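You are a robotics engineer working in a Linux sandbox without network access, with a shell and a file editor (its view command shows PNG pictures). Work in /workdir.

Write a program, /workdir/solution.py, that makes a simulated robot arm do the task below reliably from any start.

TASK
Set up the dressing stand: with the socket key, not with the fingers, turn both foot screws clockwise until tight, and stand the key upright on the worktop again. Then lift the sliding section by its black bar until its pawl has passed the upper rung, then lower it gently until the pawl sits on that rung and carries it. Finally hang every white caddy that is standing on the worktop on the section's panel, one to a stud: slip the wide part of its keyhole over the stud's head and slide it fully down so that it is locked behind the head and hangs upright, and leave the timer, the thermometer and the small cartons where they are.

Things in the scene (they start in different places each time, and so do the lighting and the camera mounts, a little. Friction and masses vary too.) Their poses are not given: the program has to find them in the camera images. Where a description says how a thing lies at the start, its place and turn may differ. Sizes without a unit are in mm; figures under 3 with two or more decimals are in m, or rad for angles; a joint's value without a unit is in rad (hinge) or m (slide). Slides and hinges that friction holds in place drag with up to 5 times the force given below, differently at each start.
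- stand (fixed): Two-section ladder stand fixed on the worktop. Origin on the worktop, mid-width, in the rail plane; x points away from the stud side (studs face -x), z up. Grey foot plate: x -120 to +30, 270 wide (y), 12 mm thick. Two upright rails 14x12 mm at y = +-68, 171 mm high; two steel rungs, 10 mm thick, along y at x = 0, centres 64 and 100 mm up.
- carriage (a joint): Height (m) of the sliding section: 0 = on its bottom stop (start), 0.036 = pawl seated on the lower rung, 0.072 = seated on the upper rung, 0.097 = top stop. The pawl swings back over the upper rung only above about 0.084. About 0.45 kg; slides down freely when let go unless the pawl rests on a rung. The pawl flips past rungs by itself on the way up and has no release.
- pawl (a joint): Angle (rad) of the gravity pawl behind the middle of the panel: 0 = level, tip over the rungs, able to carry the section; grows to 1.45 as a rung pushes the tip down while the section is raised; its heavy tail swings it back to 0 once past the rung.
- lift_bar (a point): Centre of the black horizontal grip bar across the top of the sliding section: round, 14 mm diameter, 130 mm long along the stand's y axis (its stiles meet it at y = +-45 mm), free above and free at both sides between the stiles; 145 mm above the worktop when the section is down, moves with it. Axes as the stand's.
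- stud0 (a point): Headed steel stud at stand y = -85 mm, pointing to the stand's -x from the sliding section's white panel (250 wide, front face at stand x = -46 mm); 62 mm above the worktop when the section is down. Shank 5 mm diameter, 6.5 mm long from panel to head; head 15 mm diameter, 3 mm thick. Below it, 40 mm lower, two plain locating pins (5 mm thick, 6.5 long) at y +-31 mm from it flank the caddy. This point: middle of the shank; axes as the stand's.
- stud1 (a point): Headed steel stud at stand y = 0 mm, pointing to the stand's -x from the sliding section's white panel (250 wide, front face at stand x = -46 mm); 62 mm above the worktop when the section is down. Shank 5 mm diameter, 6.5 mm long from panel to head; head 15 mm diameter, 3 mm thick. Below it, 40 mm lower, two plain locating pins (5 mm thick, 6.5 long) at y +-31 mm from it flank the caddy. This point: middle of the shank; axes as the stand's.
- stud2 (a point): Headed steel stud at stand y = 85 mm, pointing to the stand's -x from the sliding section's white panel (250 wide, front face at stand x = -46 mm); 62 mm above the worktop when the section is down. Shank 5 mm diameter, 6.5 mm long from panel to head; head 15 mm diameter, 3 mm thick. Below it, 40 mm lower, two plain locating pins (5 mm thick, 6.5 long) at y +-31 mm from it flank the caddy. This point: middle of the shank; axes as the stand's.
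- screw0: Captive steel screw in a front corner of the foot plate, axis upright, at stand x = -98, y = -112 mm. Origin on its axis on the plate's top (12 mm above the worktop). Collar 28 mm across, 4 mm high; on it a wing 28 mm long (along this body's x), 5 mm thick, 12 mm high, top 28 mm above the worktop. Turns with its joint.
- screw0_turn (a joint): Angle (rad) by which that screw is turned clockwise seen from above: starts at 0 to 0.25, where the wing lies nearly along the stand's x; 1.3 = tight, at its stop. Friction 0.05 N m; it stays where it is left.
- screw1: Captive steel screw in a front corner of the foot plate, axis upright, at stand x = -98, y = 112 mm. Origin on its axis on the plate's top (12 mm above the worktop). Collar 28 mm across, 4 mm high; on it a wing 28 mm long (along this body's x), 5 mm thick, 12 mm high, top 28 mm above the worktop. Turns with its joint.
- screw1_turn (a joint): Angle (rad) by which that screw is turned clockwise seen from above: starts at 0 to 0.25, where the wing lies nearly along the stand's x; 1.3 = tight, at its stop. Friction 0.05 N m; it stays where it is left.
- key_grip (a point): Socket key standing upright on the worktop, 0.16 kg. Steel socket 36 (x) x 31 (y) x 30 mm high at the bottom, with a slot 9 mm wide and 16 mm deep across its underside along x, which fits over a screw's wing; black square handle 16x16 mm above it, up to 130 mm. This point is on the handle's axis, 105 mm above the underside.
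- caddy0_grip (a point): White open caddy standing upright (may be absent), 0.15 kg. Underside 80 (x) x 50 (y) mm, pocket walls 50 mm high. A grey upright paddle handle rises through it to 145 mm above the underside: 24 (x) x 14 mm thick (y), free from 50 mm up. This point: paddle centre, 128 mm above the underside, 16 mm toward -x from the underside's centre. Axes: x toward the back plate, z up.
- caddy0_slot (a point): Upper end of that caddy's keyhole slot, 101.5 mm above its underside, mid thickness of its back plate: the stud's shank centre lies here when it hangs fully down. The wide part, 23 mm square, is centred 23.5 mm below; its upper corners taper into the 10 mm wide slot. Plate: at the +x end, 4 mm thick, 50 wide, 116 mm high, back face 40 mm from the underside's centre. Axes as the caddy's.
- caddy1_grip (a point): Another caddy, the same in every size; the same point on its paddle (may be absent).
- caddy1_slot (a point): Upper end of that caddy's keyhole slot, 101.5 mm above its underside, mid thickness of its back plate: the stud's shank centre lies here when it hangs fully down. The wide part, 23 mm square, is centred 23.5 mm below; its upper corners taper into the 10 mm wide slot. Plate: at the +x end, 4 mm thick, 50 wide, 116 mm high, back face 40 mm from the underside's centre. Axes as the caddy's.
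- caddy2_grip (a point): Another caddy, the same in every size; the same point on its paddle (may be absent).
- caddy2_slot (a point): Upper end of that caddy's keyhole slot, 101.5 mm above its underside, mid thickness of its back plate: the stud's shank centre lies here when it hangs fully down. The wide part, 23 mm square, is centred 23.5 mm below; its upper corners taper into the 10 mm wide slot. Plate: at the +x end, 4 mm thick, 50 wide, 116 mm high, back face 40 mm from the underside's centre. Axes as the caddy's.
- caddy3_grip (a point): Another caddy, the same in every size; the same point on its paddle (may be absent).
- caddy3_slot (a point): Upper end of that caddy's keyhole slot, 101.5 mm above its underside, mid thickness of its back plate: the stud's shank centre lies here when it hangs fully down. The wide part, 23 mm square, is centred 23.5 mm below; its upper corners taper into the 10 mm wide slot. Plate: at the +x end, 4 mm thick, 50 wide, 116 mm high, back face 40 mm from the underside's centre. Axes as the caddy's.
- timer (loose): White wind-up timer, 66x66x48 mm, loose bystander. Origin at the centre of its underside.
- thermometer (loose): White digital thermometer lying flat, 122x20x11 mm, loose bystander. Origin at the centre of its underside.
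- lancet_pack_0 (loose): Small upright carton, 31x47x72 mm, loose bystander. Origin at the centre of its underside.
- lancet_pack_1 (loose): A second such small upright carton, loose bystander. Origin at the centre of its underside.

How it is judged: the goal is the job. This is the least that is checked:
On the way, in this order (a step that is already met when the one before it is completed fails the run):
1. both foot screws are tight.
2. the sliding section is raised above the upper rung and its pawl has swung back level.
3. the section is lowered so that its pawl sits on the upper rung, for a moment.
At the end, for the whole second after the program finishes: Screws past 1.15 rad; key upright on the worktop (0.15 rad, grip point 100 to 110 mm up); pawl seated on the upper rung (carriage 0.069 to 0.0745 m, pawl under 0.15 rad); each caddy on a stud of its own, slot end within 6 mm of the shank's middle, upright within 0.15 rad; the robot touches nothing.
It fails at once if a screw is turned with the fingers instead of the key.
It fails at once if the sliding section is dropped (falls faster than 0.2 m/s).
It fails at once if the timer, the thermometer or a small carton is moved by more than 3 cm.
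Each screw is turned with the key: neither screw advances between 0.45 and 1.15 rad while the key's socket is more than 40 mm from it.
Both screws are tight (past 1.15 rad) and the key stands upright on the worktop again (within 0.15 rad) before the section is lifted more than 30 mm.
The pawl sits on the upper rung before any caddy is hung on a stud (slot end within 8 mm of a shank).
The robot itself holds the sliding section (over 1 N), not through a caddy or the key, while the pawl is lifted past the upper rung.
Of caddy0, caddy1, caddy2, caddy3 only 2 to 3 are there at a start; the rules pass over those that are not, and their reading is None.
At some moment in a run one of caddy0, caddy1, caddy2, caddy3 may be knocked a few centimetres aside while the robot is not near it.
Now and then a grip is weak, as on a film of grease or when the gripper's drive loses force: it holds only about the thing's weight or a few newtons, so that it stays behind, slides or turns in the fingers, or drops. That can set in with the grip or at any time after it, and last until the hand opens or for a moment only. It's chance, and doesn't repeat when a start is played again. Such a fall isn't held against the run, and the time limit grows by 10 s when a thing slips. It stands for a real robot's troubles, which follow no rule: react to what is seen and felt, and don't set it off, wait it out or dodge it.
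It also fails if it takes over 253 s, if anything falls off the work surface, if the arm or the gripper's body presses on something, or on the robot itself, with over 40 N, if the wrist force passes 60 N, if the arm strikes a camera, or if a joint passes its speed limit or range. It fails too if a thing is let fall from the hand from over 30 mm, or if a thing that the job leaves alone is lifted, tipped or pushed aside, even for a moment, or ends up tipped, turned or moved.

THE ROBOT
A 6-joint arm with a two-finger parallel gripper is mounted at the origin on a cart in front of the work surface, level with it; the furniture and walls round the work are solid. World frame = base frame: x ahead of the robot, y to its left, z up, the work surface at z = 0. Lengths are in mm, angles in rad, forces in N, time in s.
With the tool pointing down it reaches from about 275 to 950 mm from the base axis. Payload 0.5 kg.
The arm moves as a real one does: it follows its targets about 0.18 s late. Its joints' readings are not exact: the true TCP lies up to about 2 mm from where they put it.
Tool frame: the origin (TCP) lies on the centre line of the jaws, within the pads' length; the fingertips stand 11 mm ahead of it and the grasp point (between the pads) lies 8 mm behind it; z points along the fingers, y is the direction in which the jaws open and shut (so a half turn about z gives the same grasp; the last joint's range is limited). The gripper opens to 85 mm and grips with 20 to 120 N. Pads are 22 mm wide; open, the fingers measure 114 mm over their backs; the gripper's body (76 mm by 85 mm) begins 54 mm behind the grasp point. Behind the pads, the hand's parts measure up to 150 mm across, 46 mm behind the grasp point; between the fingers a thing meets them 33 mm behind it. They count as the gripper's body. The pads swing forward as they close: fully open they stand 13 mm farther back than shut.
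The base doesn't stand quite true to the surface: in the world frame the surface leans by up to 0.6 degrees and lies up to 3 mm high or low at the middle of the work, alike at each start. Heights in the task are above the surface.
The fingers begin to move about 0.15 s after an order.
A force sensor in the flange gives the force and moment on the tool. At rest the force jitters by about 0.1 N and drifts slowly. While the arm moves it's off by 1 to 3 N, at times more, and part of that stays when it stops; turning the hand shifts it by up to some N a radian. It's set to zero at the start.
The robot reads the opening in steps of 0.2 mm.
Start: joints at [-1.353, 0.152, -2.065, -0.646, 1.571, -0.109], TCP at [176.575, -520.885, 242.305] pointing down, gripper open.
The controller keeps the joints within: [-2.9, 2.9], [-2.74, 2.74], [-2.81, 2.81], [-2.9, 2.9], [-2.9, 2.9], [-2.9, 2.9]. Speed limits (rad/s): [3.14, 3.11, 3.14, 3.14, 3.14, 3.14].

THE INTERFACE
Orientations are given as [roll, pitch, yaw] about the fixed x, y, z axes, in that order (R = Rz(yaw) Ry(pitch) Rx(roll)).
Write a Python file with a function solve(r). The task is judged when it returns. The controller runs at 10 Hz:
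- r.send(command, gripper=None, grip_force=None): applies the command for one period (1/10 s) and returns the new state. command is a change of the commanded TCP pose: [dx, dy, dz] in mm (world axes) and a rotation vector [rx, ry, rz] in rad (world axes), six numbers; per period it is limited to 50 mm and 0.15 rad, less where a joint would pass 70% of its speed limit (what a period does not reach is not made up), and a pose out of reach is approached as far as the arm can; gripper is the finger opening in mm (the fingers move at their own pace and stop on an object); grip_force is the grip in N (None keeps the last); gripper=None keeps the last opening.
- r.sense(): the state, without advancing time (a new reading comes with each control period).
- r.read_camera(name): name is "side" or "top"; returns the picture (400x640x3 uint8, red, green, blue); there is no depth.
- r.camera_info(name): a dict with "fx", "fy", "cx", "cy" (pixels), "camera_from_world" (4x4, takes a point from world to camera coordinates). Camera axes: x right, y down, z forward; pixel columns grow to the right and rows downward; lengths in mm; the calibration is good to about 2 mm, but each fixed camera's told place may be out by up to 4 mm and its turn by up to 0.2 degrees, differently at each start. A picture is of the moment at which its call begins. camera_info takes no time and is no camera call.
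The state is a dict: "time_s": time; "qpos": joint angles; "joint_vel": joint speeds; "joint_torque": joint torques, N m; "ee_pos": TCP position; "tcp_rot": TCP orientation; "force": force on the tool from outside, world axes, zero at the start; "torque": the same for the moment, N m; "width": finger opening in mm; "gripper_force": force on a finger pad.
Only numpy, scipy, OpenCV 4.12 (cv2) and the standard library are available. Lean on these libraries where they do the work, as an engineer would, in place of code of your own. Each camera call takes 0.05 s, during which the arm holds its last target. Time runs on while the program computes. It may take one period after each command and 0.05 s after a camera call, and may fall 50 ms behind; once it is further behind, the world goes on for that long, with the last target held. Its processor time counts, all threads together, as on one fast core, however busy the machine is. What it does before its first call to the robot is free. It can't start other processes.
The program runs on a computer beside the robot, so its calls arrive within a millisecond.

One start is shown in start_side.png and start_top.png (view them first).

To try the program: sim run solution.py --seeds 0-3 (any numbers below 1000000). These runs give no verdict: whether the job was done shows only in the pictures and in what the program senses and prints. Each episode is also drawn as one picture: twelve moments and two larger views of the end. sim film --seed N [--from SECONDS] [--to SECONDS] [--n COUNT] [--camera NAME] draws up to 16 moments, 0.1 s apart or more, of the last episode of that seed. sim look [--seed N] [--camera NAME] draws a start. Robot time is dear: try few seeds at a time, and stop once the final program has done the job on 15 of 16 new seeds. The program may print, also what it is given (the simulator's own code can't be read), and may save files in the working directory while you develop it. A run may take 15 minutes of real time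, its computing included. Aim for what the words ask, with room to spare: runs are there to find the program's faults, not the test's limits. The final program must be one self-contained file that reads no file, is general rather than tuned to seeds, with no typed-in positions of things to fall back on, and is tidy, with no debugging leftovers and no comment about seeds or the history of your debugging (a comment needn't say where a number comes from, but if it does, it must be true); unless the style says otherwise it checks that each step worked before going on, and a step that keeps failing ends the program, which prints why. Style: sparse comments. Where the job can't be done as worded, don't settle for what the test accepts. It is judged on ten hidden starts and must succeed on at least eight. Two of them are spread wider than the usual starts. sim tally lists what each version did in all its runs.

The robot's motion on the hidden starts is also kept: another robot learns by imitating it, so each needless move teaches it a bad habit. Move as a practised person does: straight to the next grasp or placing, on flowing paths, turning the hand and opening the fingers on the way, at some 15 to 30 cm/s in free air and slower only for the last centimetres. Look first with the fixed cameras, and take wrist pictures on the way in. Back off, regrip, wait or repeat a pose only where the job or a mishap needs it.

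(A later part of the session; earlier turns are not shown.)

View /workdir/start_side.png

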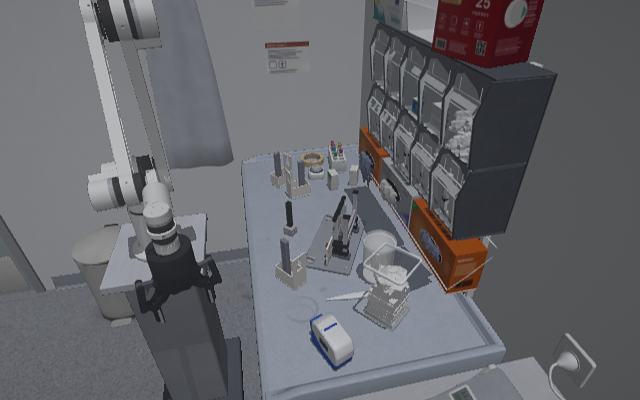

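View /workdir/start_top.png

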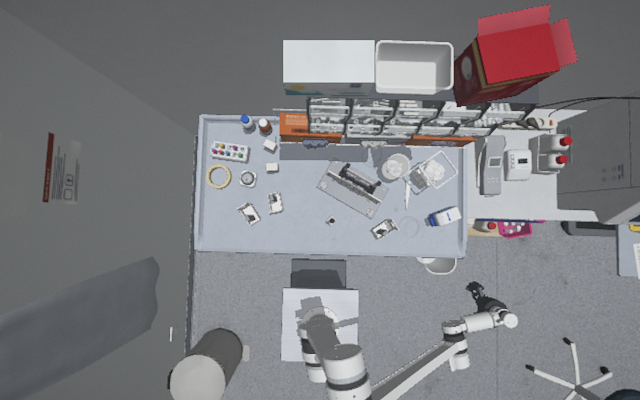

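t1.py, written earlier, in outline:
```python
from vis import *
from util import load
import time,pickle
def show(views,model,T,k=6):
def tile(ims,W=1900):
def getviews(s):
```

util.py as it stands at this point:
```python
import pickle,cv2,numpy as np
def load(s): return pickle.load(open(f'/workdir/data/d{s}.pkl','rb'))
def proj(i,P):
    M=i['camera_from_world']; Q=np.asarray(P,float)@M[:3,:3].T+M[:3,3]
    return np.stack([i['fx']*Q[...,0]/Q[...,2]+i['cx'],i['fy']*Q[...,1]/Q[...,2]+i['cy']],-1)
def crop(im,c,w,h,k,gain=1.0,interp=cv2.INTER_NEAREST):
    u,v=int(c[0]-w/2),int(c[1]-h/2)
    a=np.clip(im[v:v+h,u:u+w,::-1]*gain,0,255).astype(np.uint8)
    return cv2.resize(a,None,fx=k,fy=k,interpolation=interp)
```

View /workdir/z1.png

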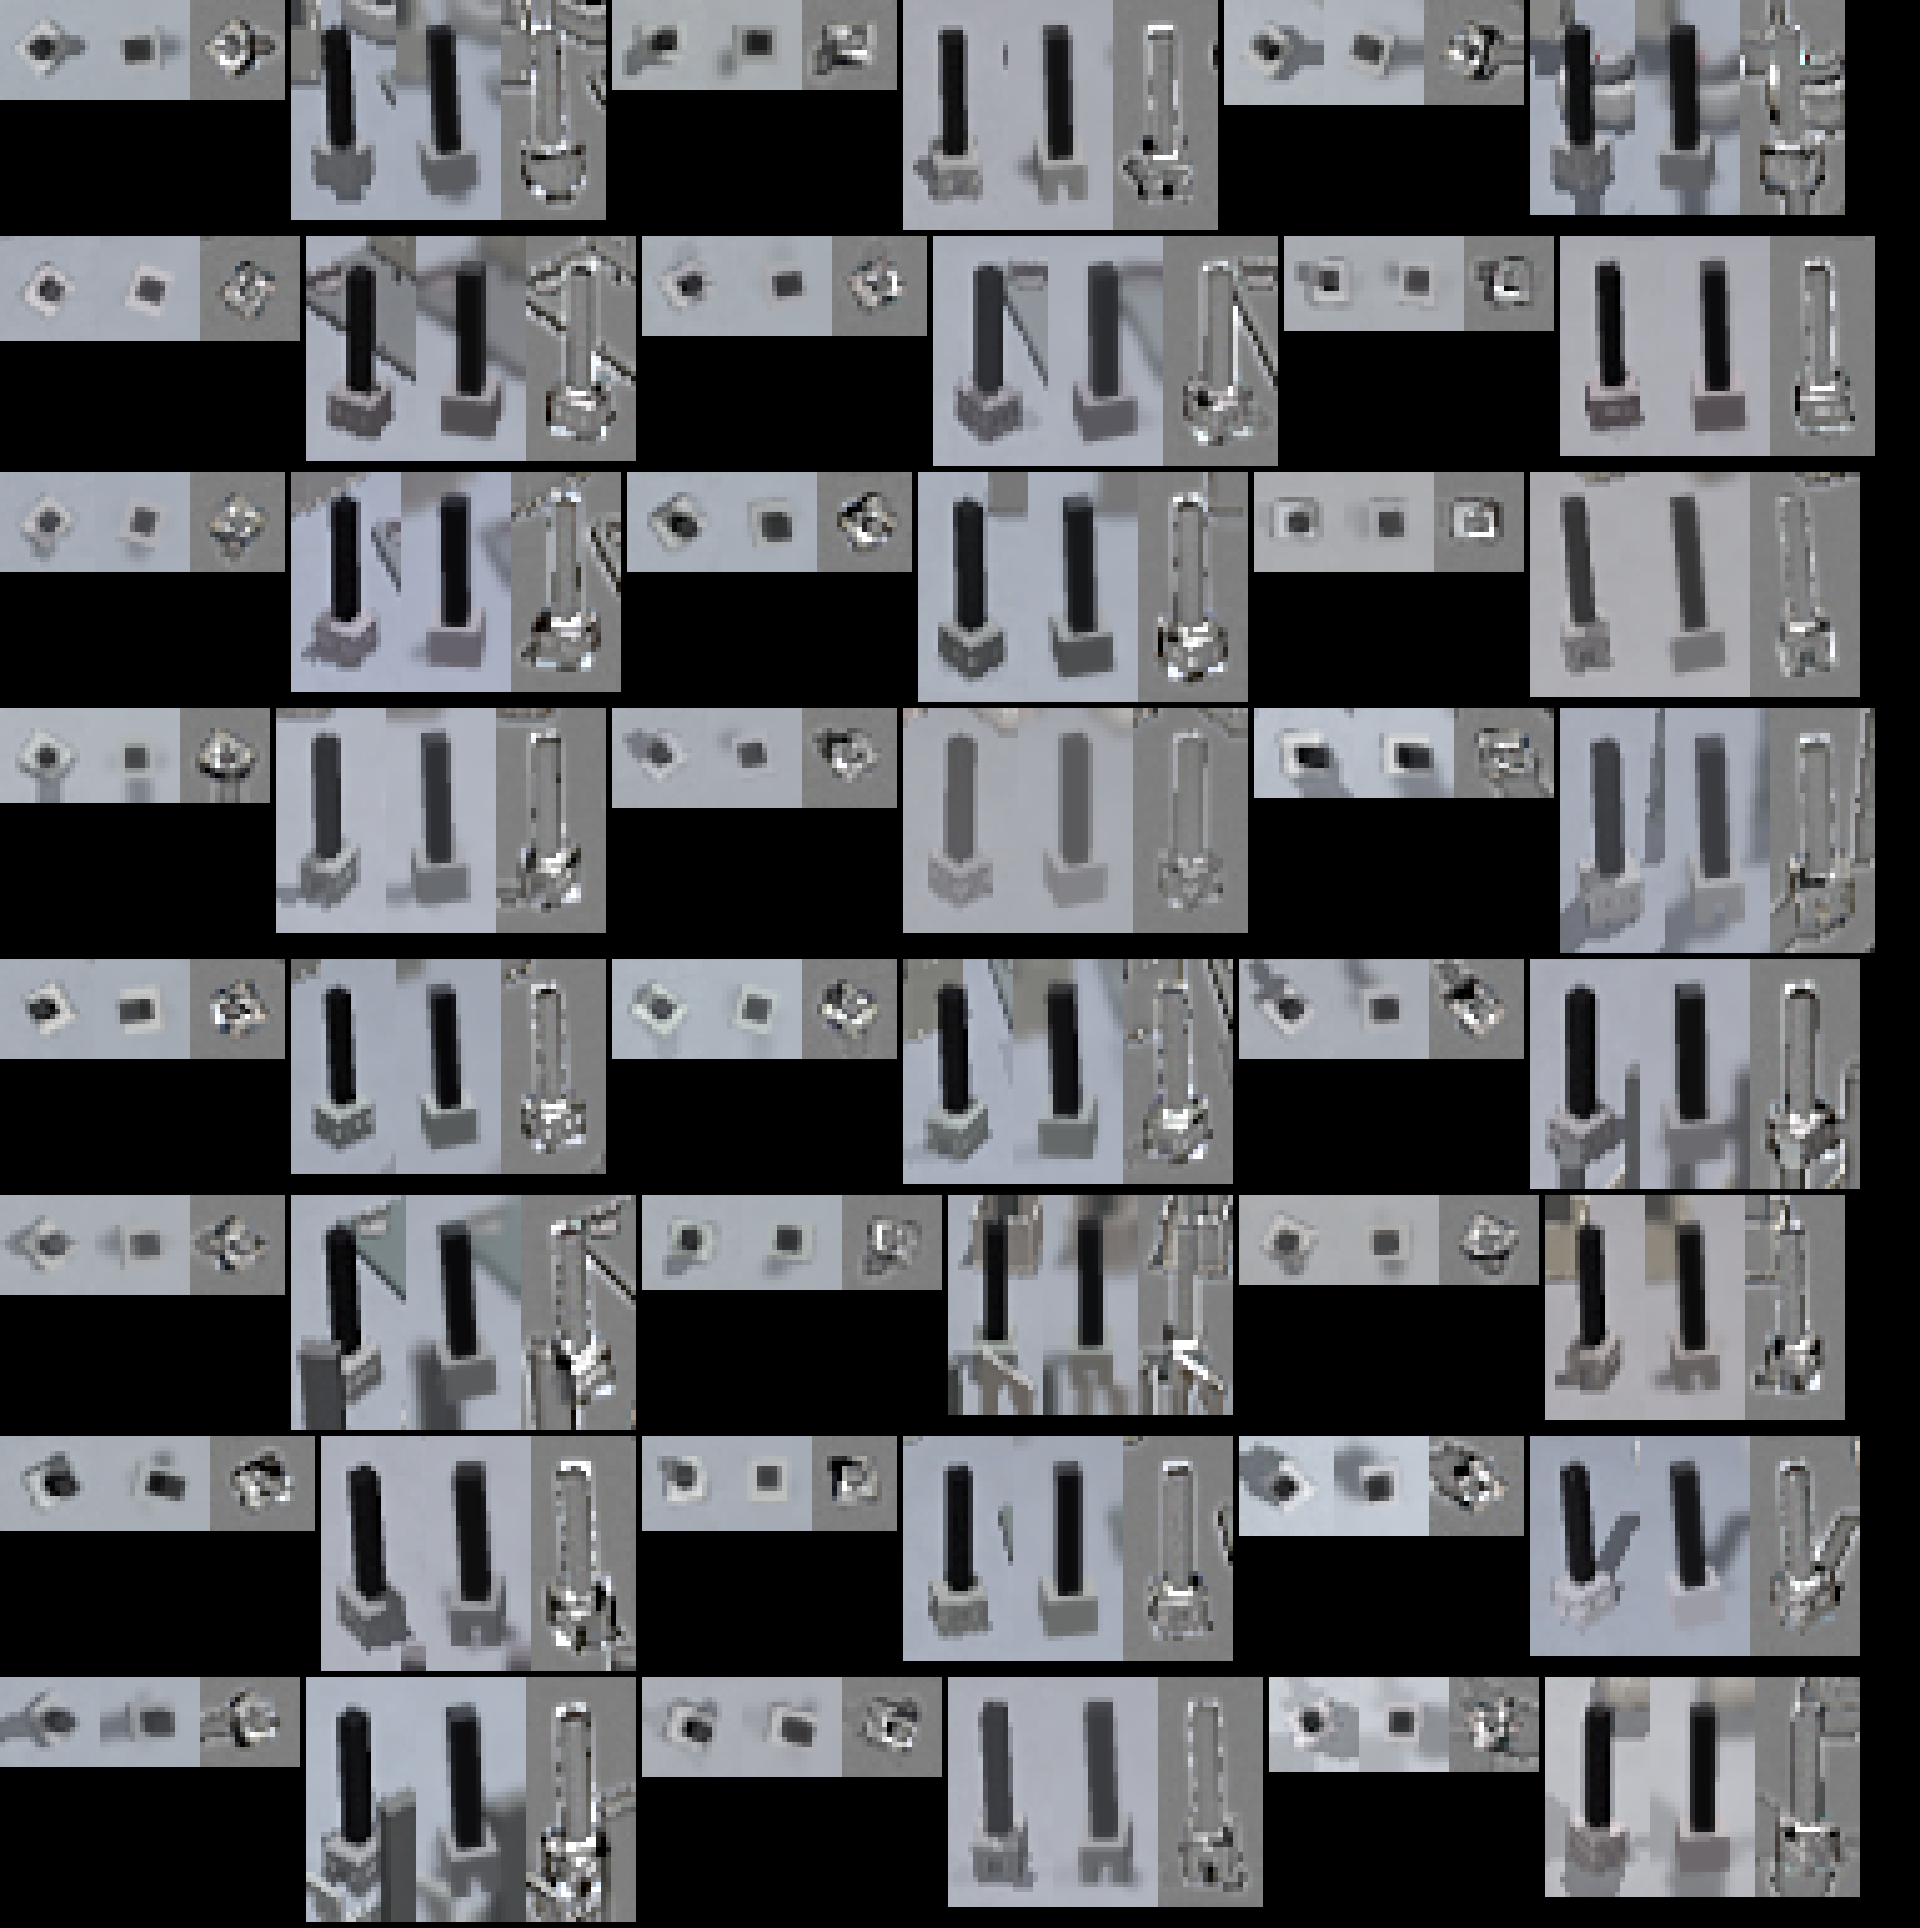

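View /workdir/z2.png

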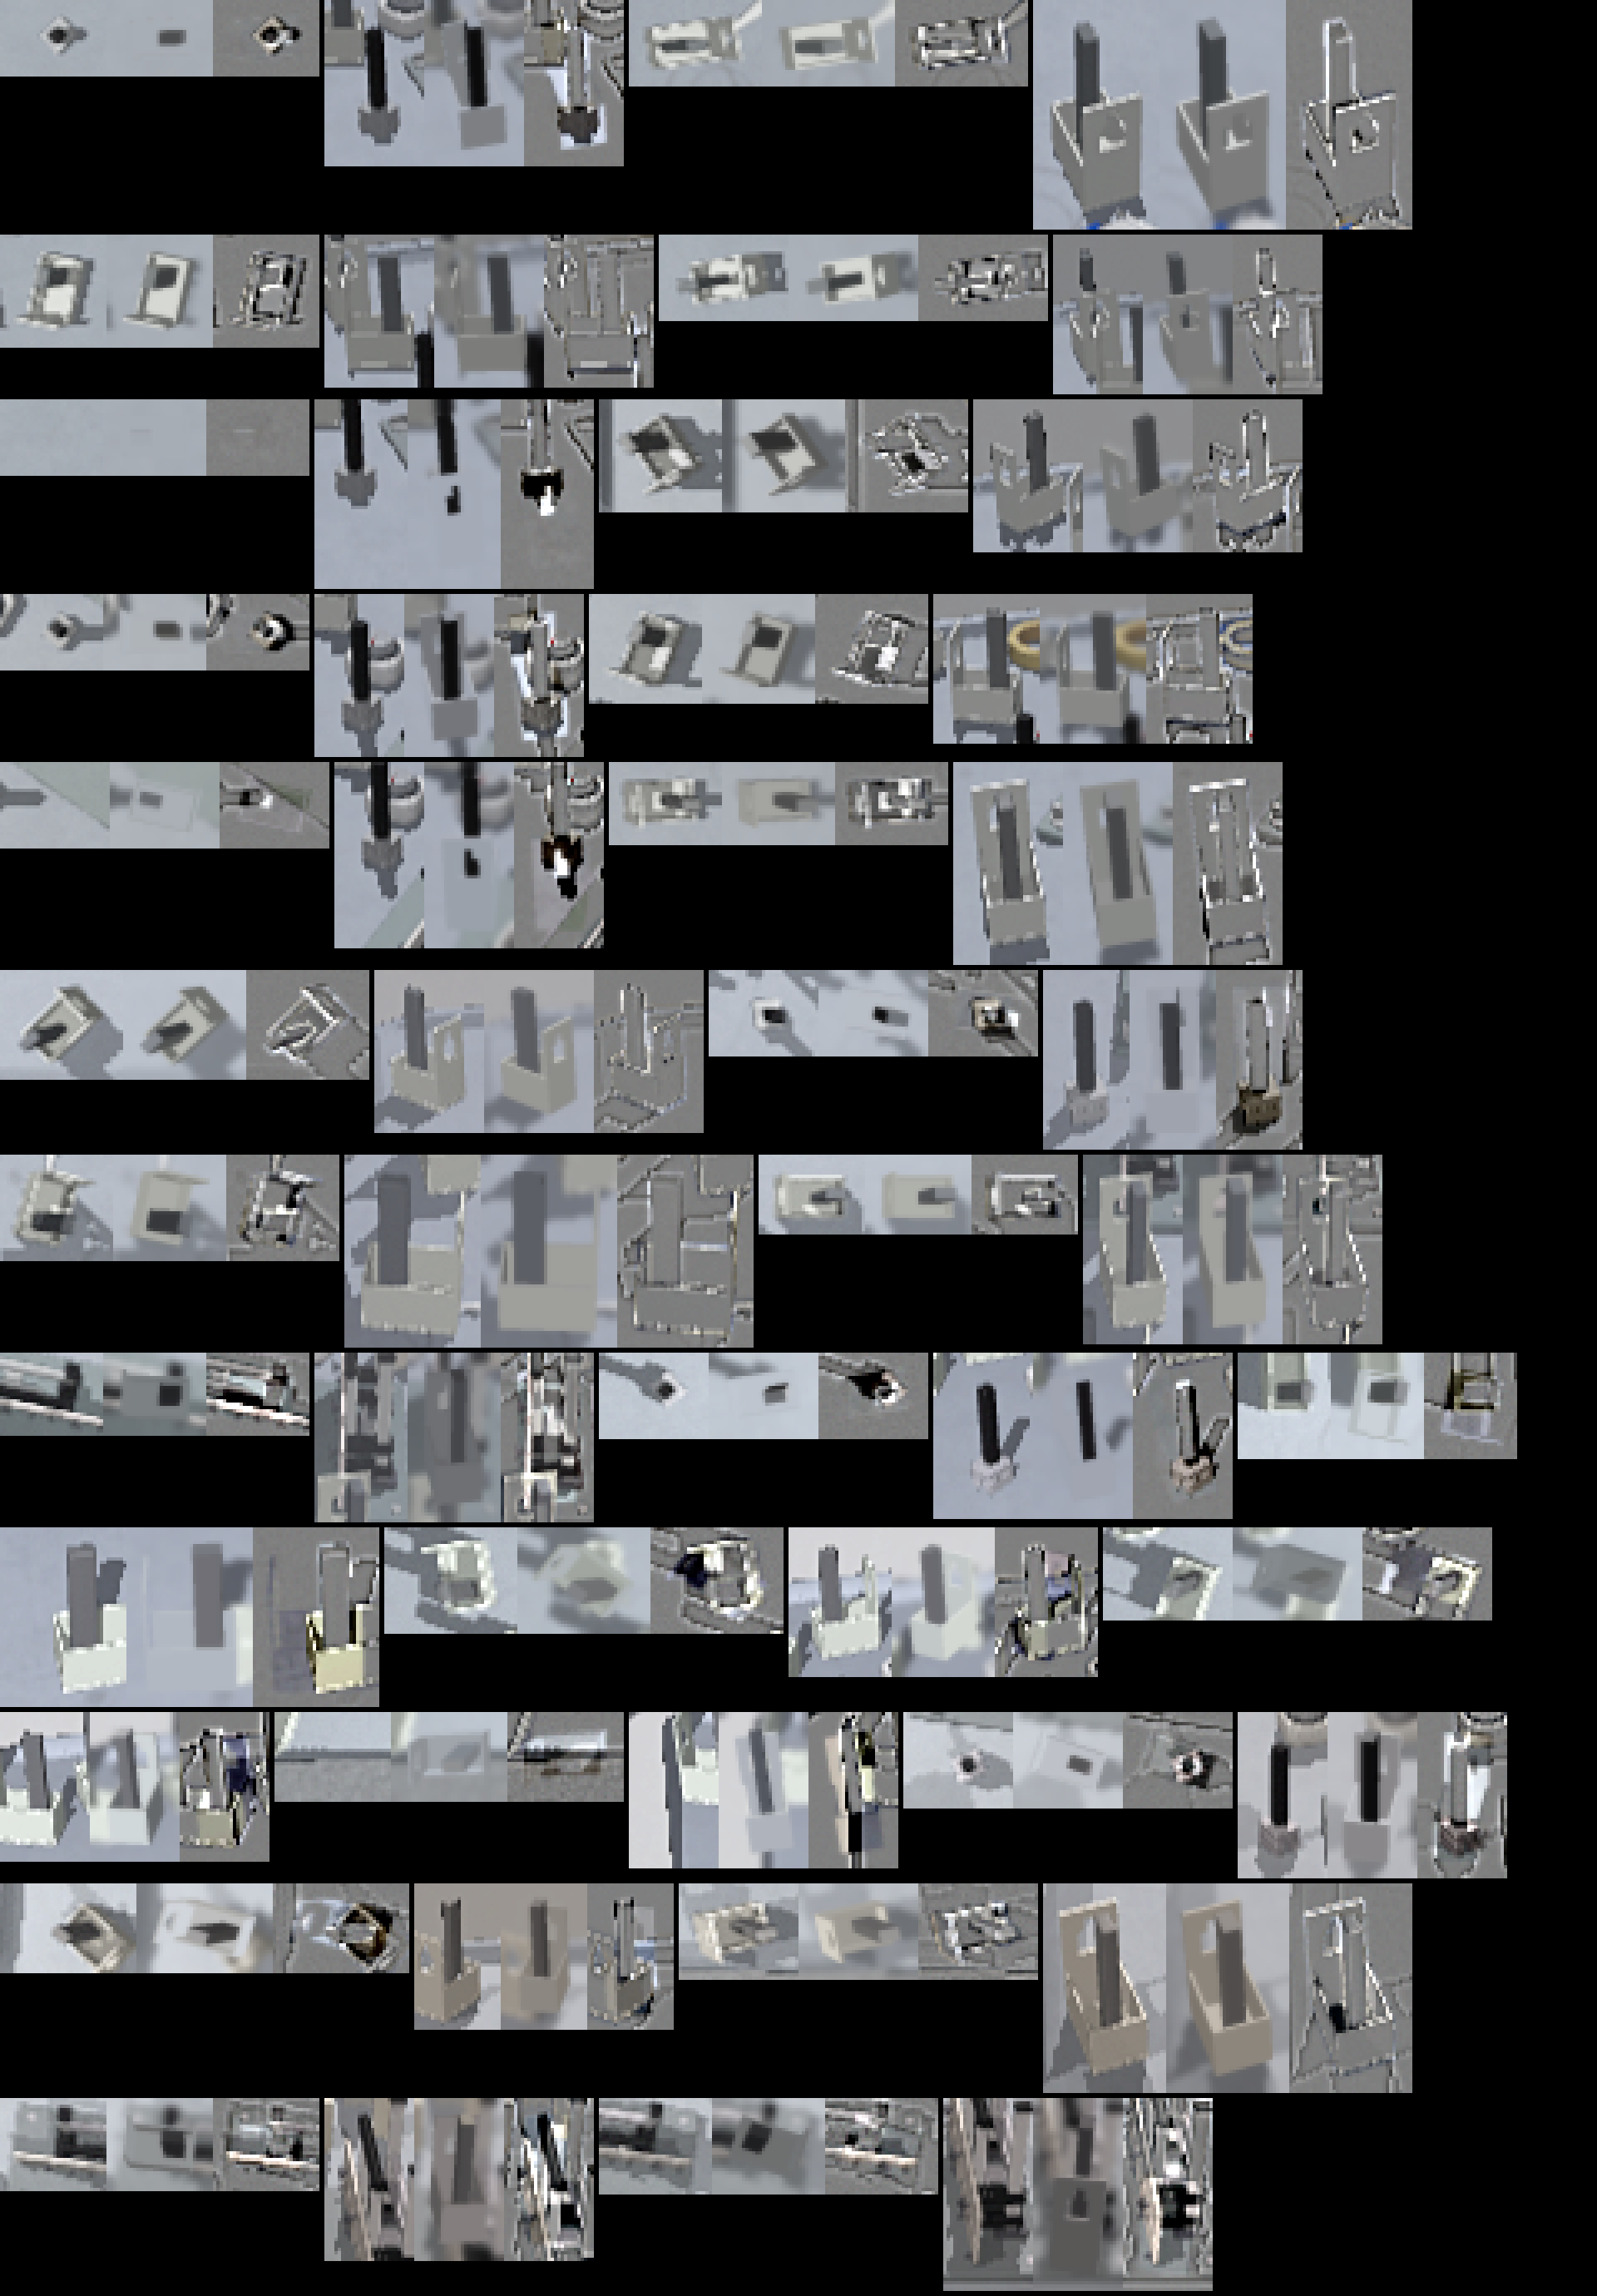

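```bash
cd /workdir; python3 - <<'E'
from t1 import *
from util import *
R=pickle.load(open('all.pkl','rb'));ims=[]
for s in range(24):
    V,St,K,C=R[s];d=load(s)
    a=crop(d['top'],V[0].camera.project(at(K,0,0,30)),16,16,14,170/V[0].level)
    b=crop(d['side'],V[1].camera.project(at(K,0,0,25)),18,22,13,190/V[1].level)
    x=np.vstack([np.pad(a,((0,0),(5,5),(0,0))),b]);cv2.putText(x,str(s),(5,25),0,0.8,(0,0,255),2);ims.append(x)
cv2.imwrite('z1.png',tile(ims,1930))
s=5;V,St,K,C=R[s];u,v=V[1].camera.project(at(K,0,0,80)).astype(int);print(V[1].grey[v-4:v+4,u-7:u+8].astype(int))
E
```

View /workdir/z1.png

```text
[[174 174 173 174 180 110  23   9  10   3 145 177 174 173 174]
 [174 173 173 173 180 110  23  11   9   2 127 179 175 175 175]
 [174 173 173 175 182 110  24  10  11   2  99 180 177 175 175]
 [175 174 174 176 183 112  23  10  11   3 101 181 177 175 175]
 [175 175 175 176 184 113  23   7  10   5 102 182 179 175 175]
 [174 175 175 177 184 112  22   8  11   4 101 181 177 175 175]
 [175 174 176 177 183 134  30   8   9   5 101 180 177 175 175]
 [176 176 176 177 181 152  36   7  12   3 103 182 178 176 175]]
```

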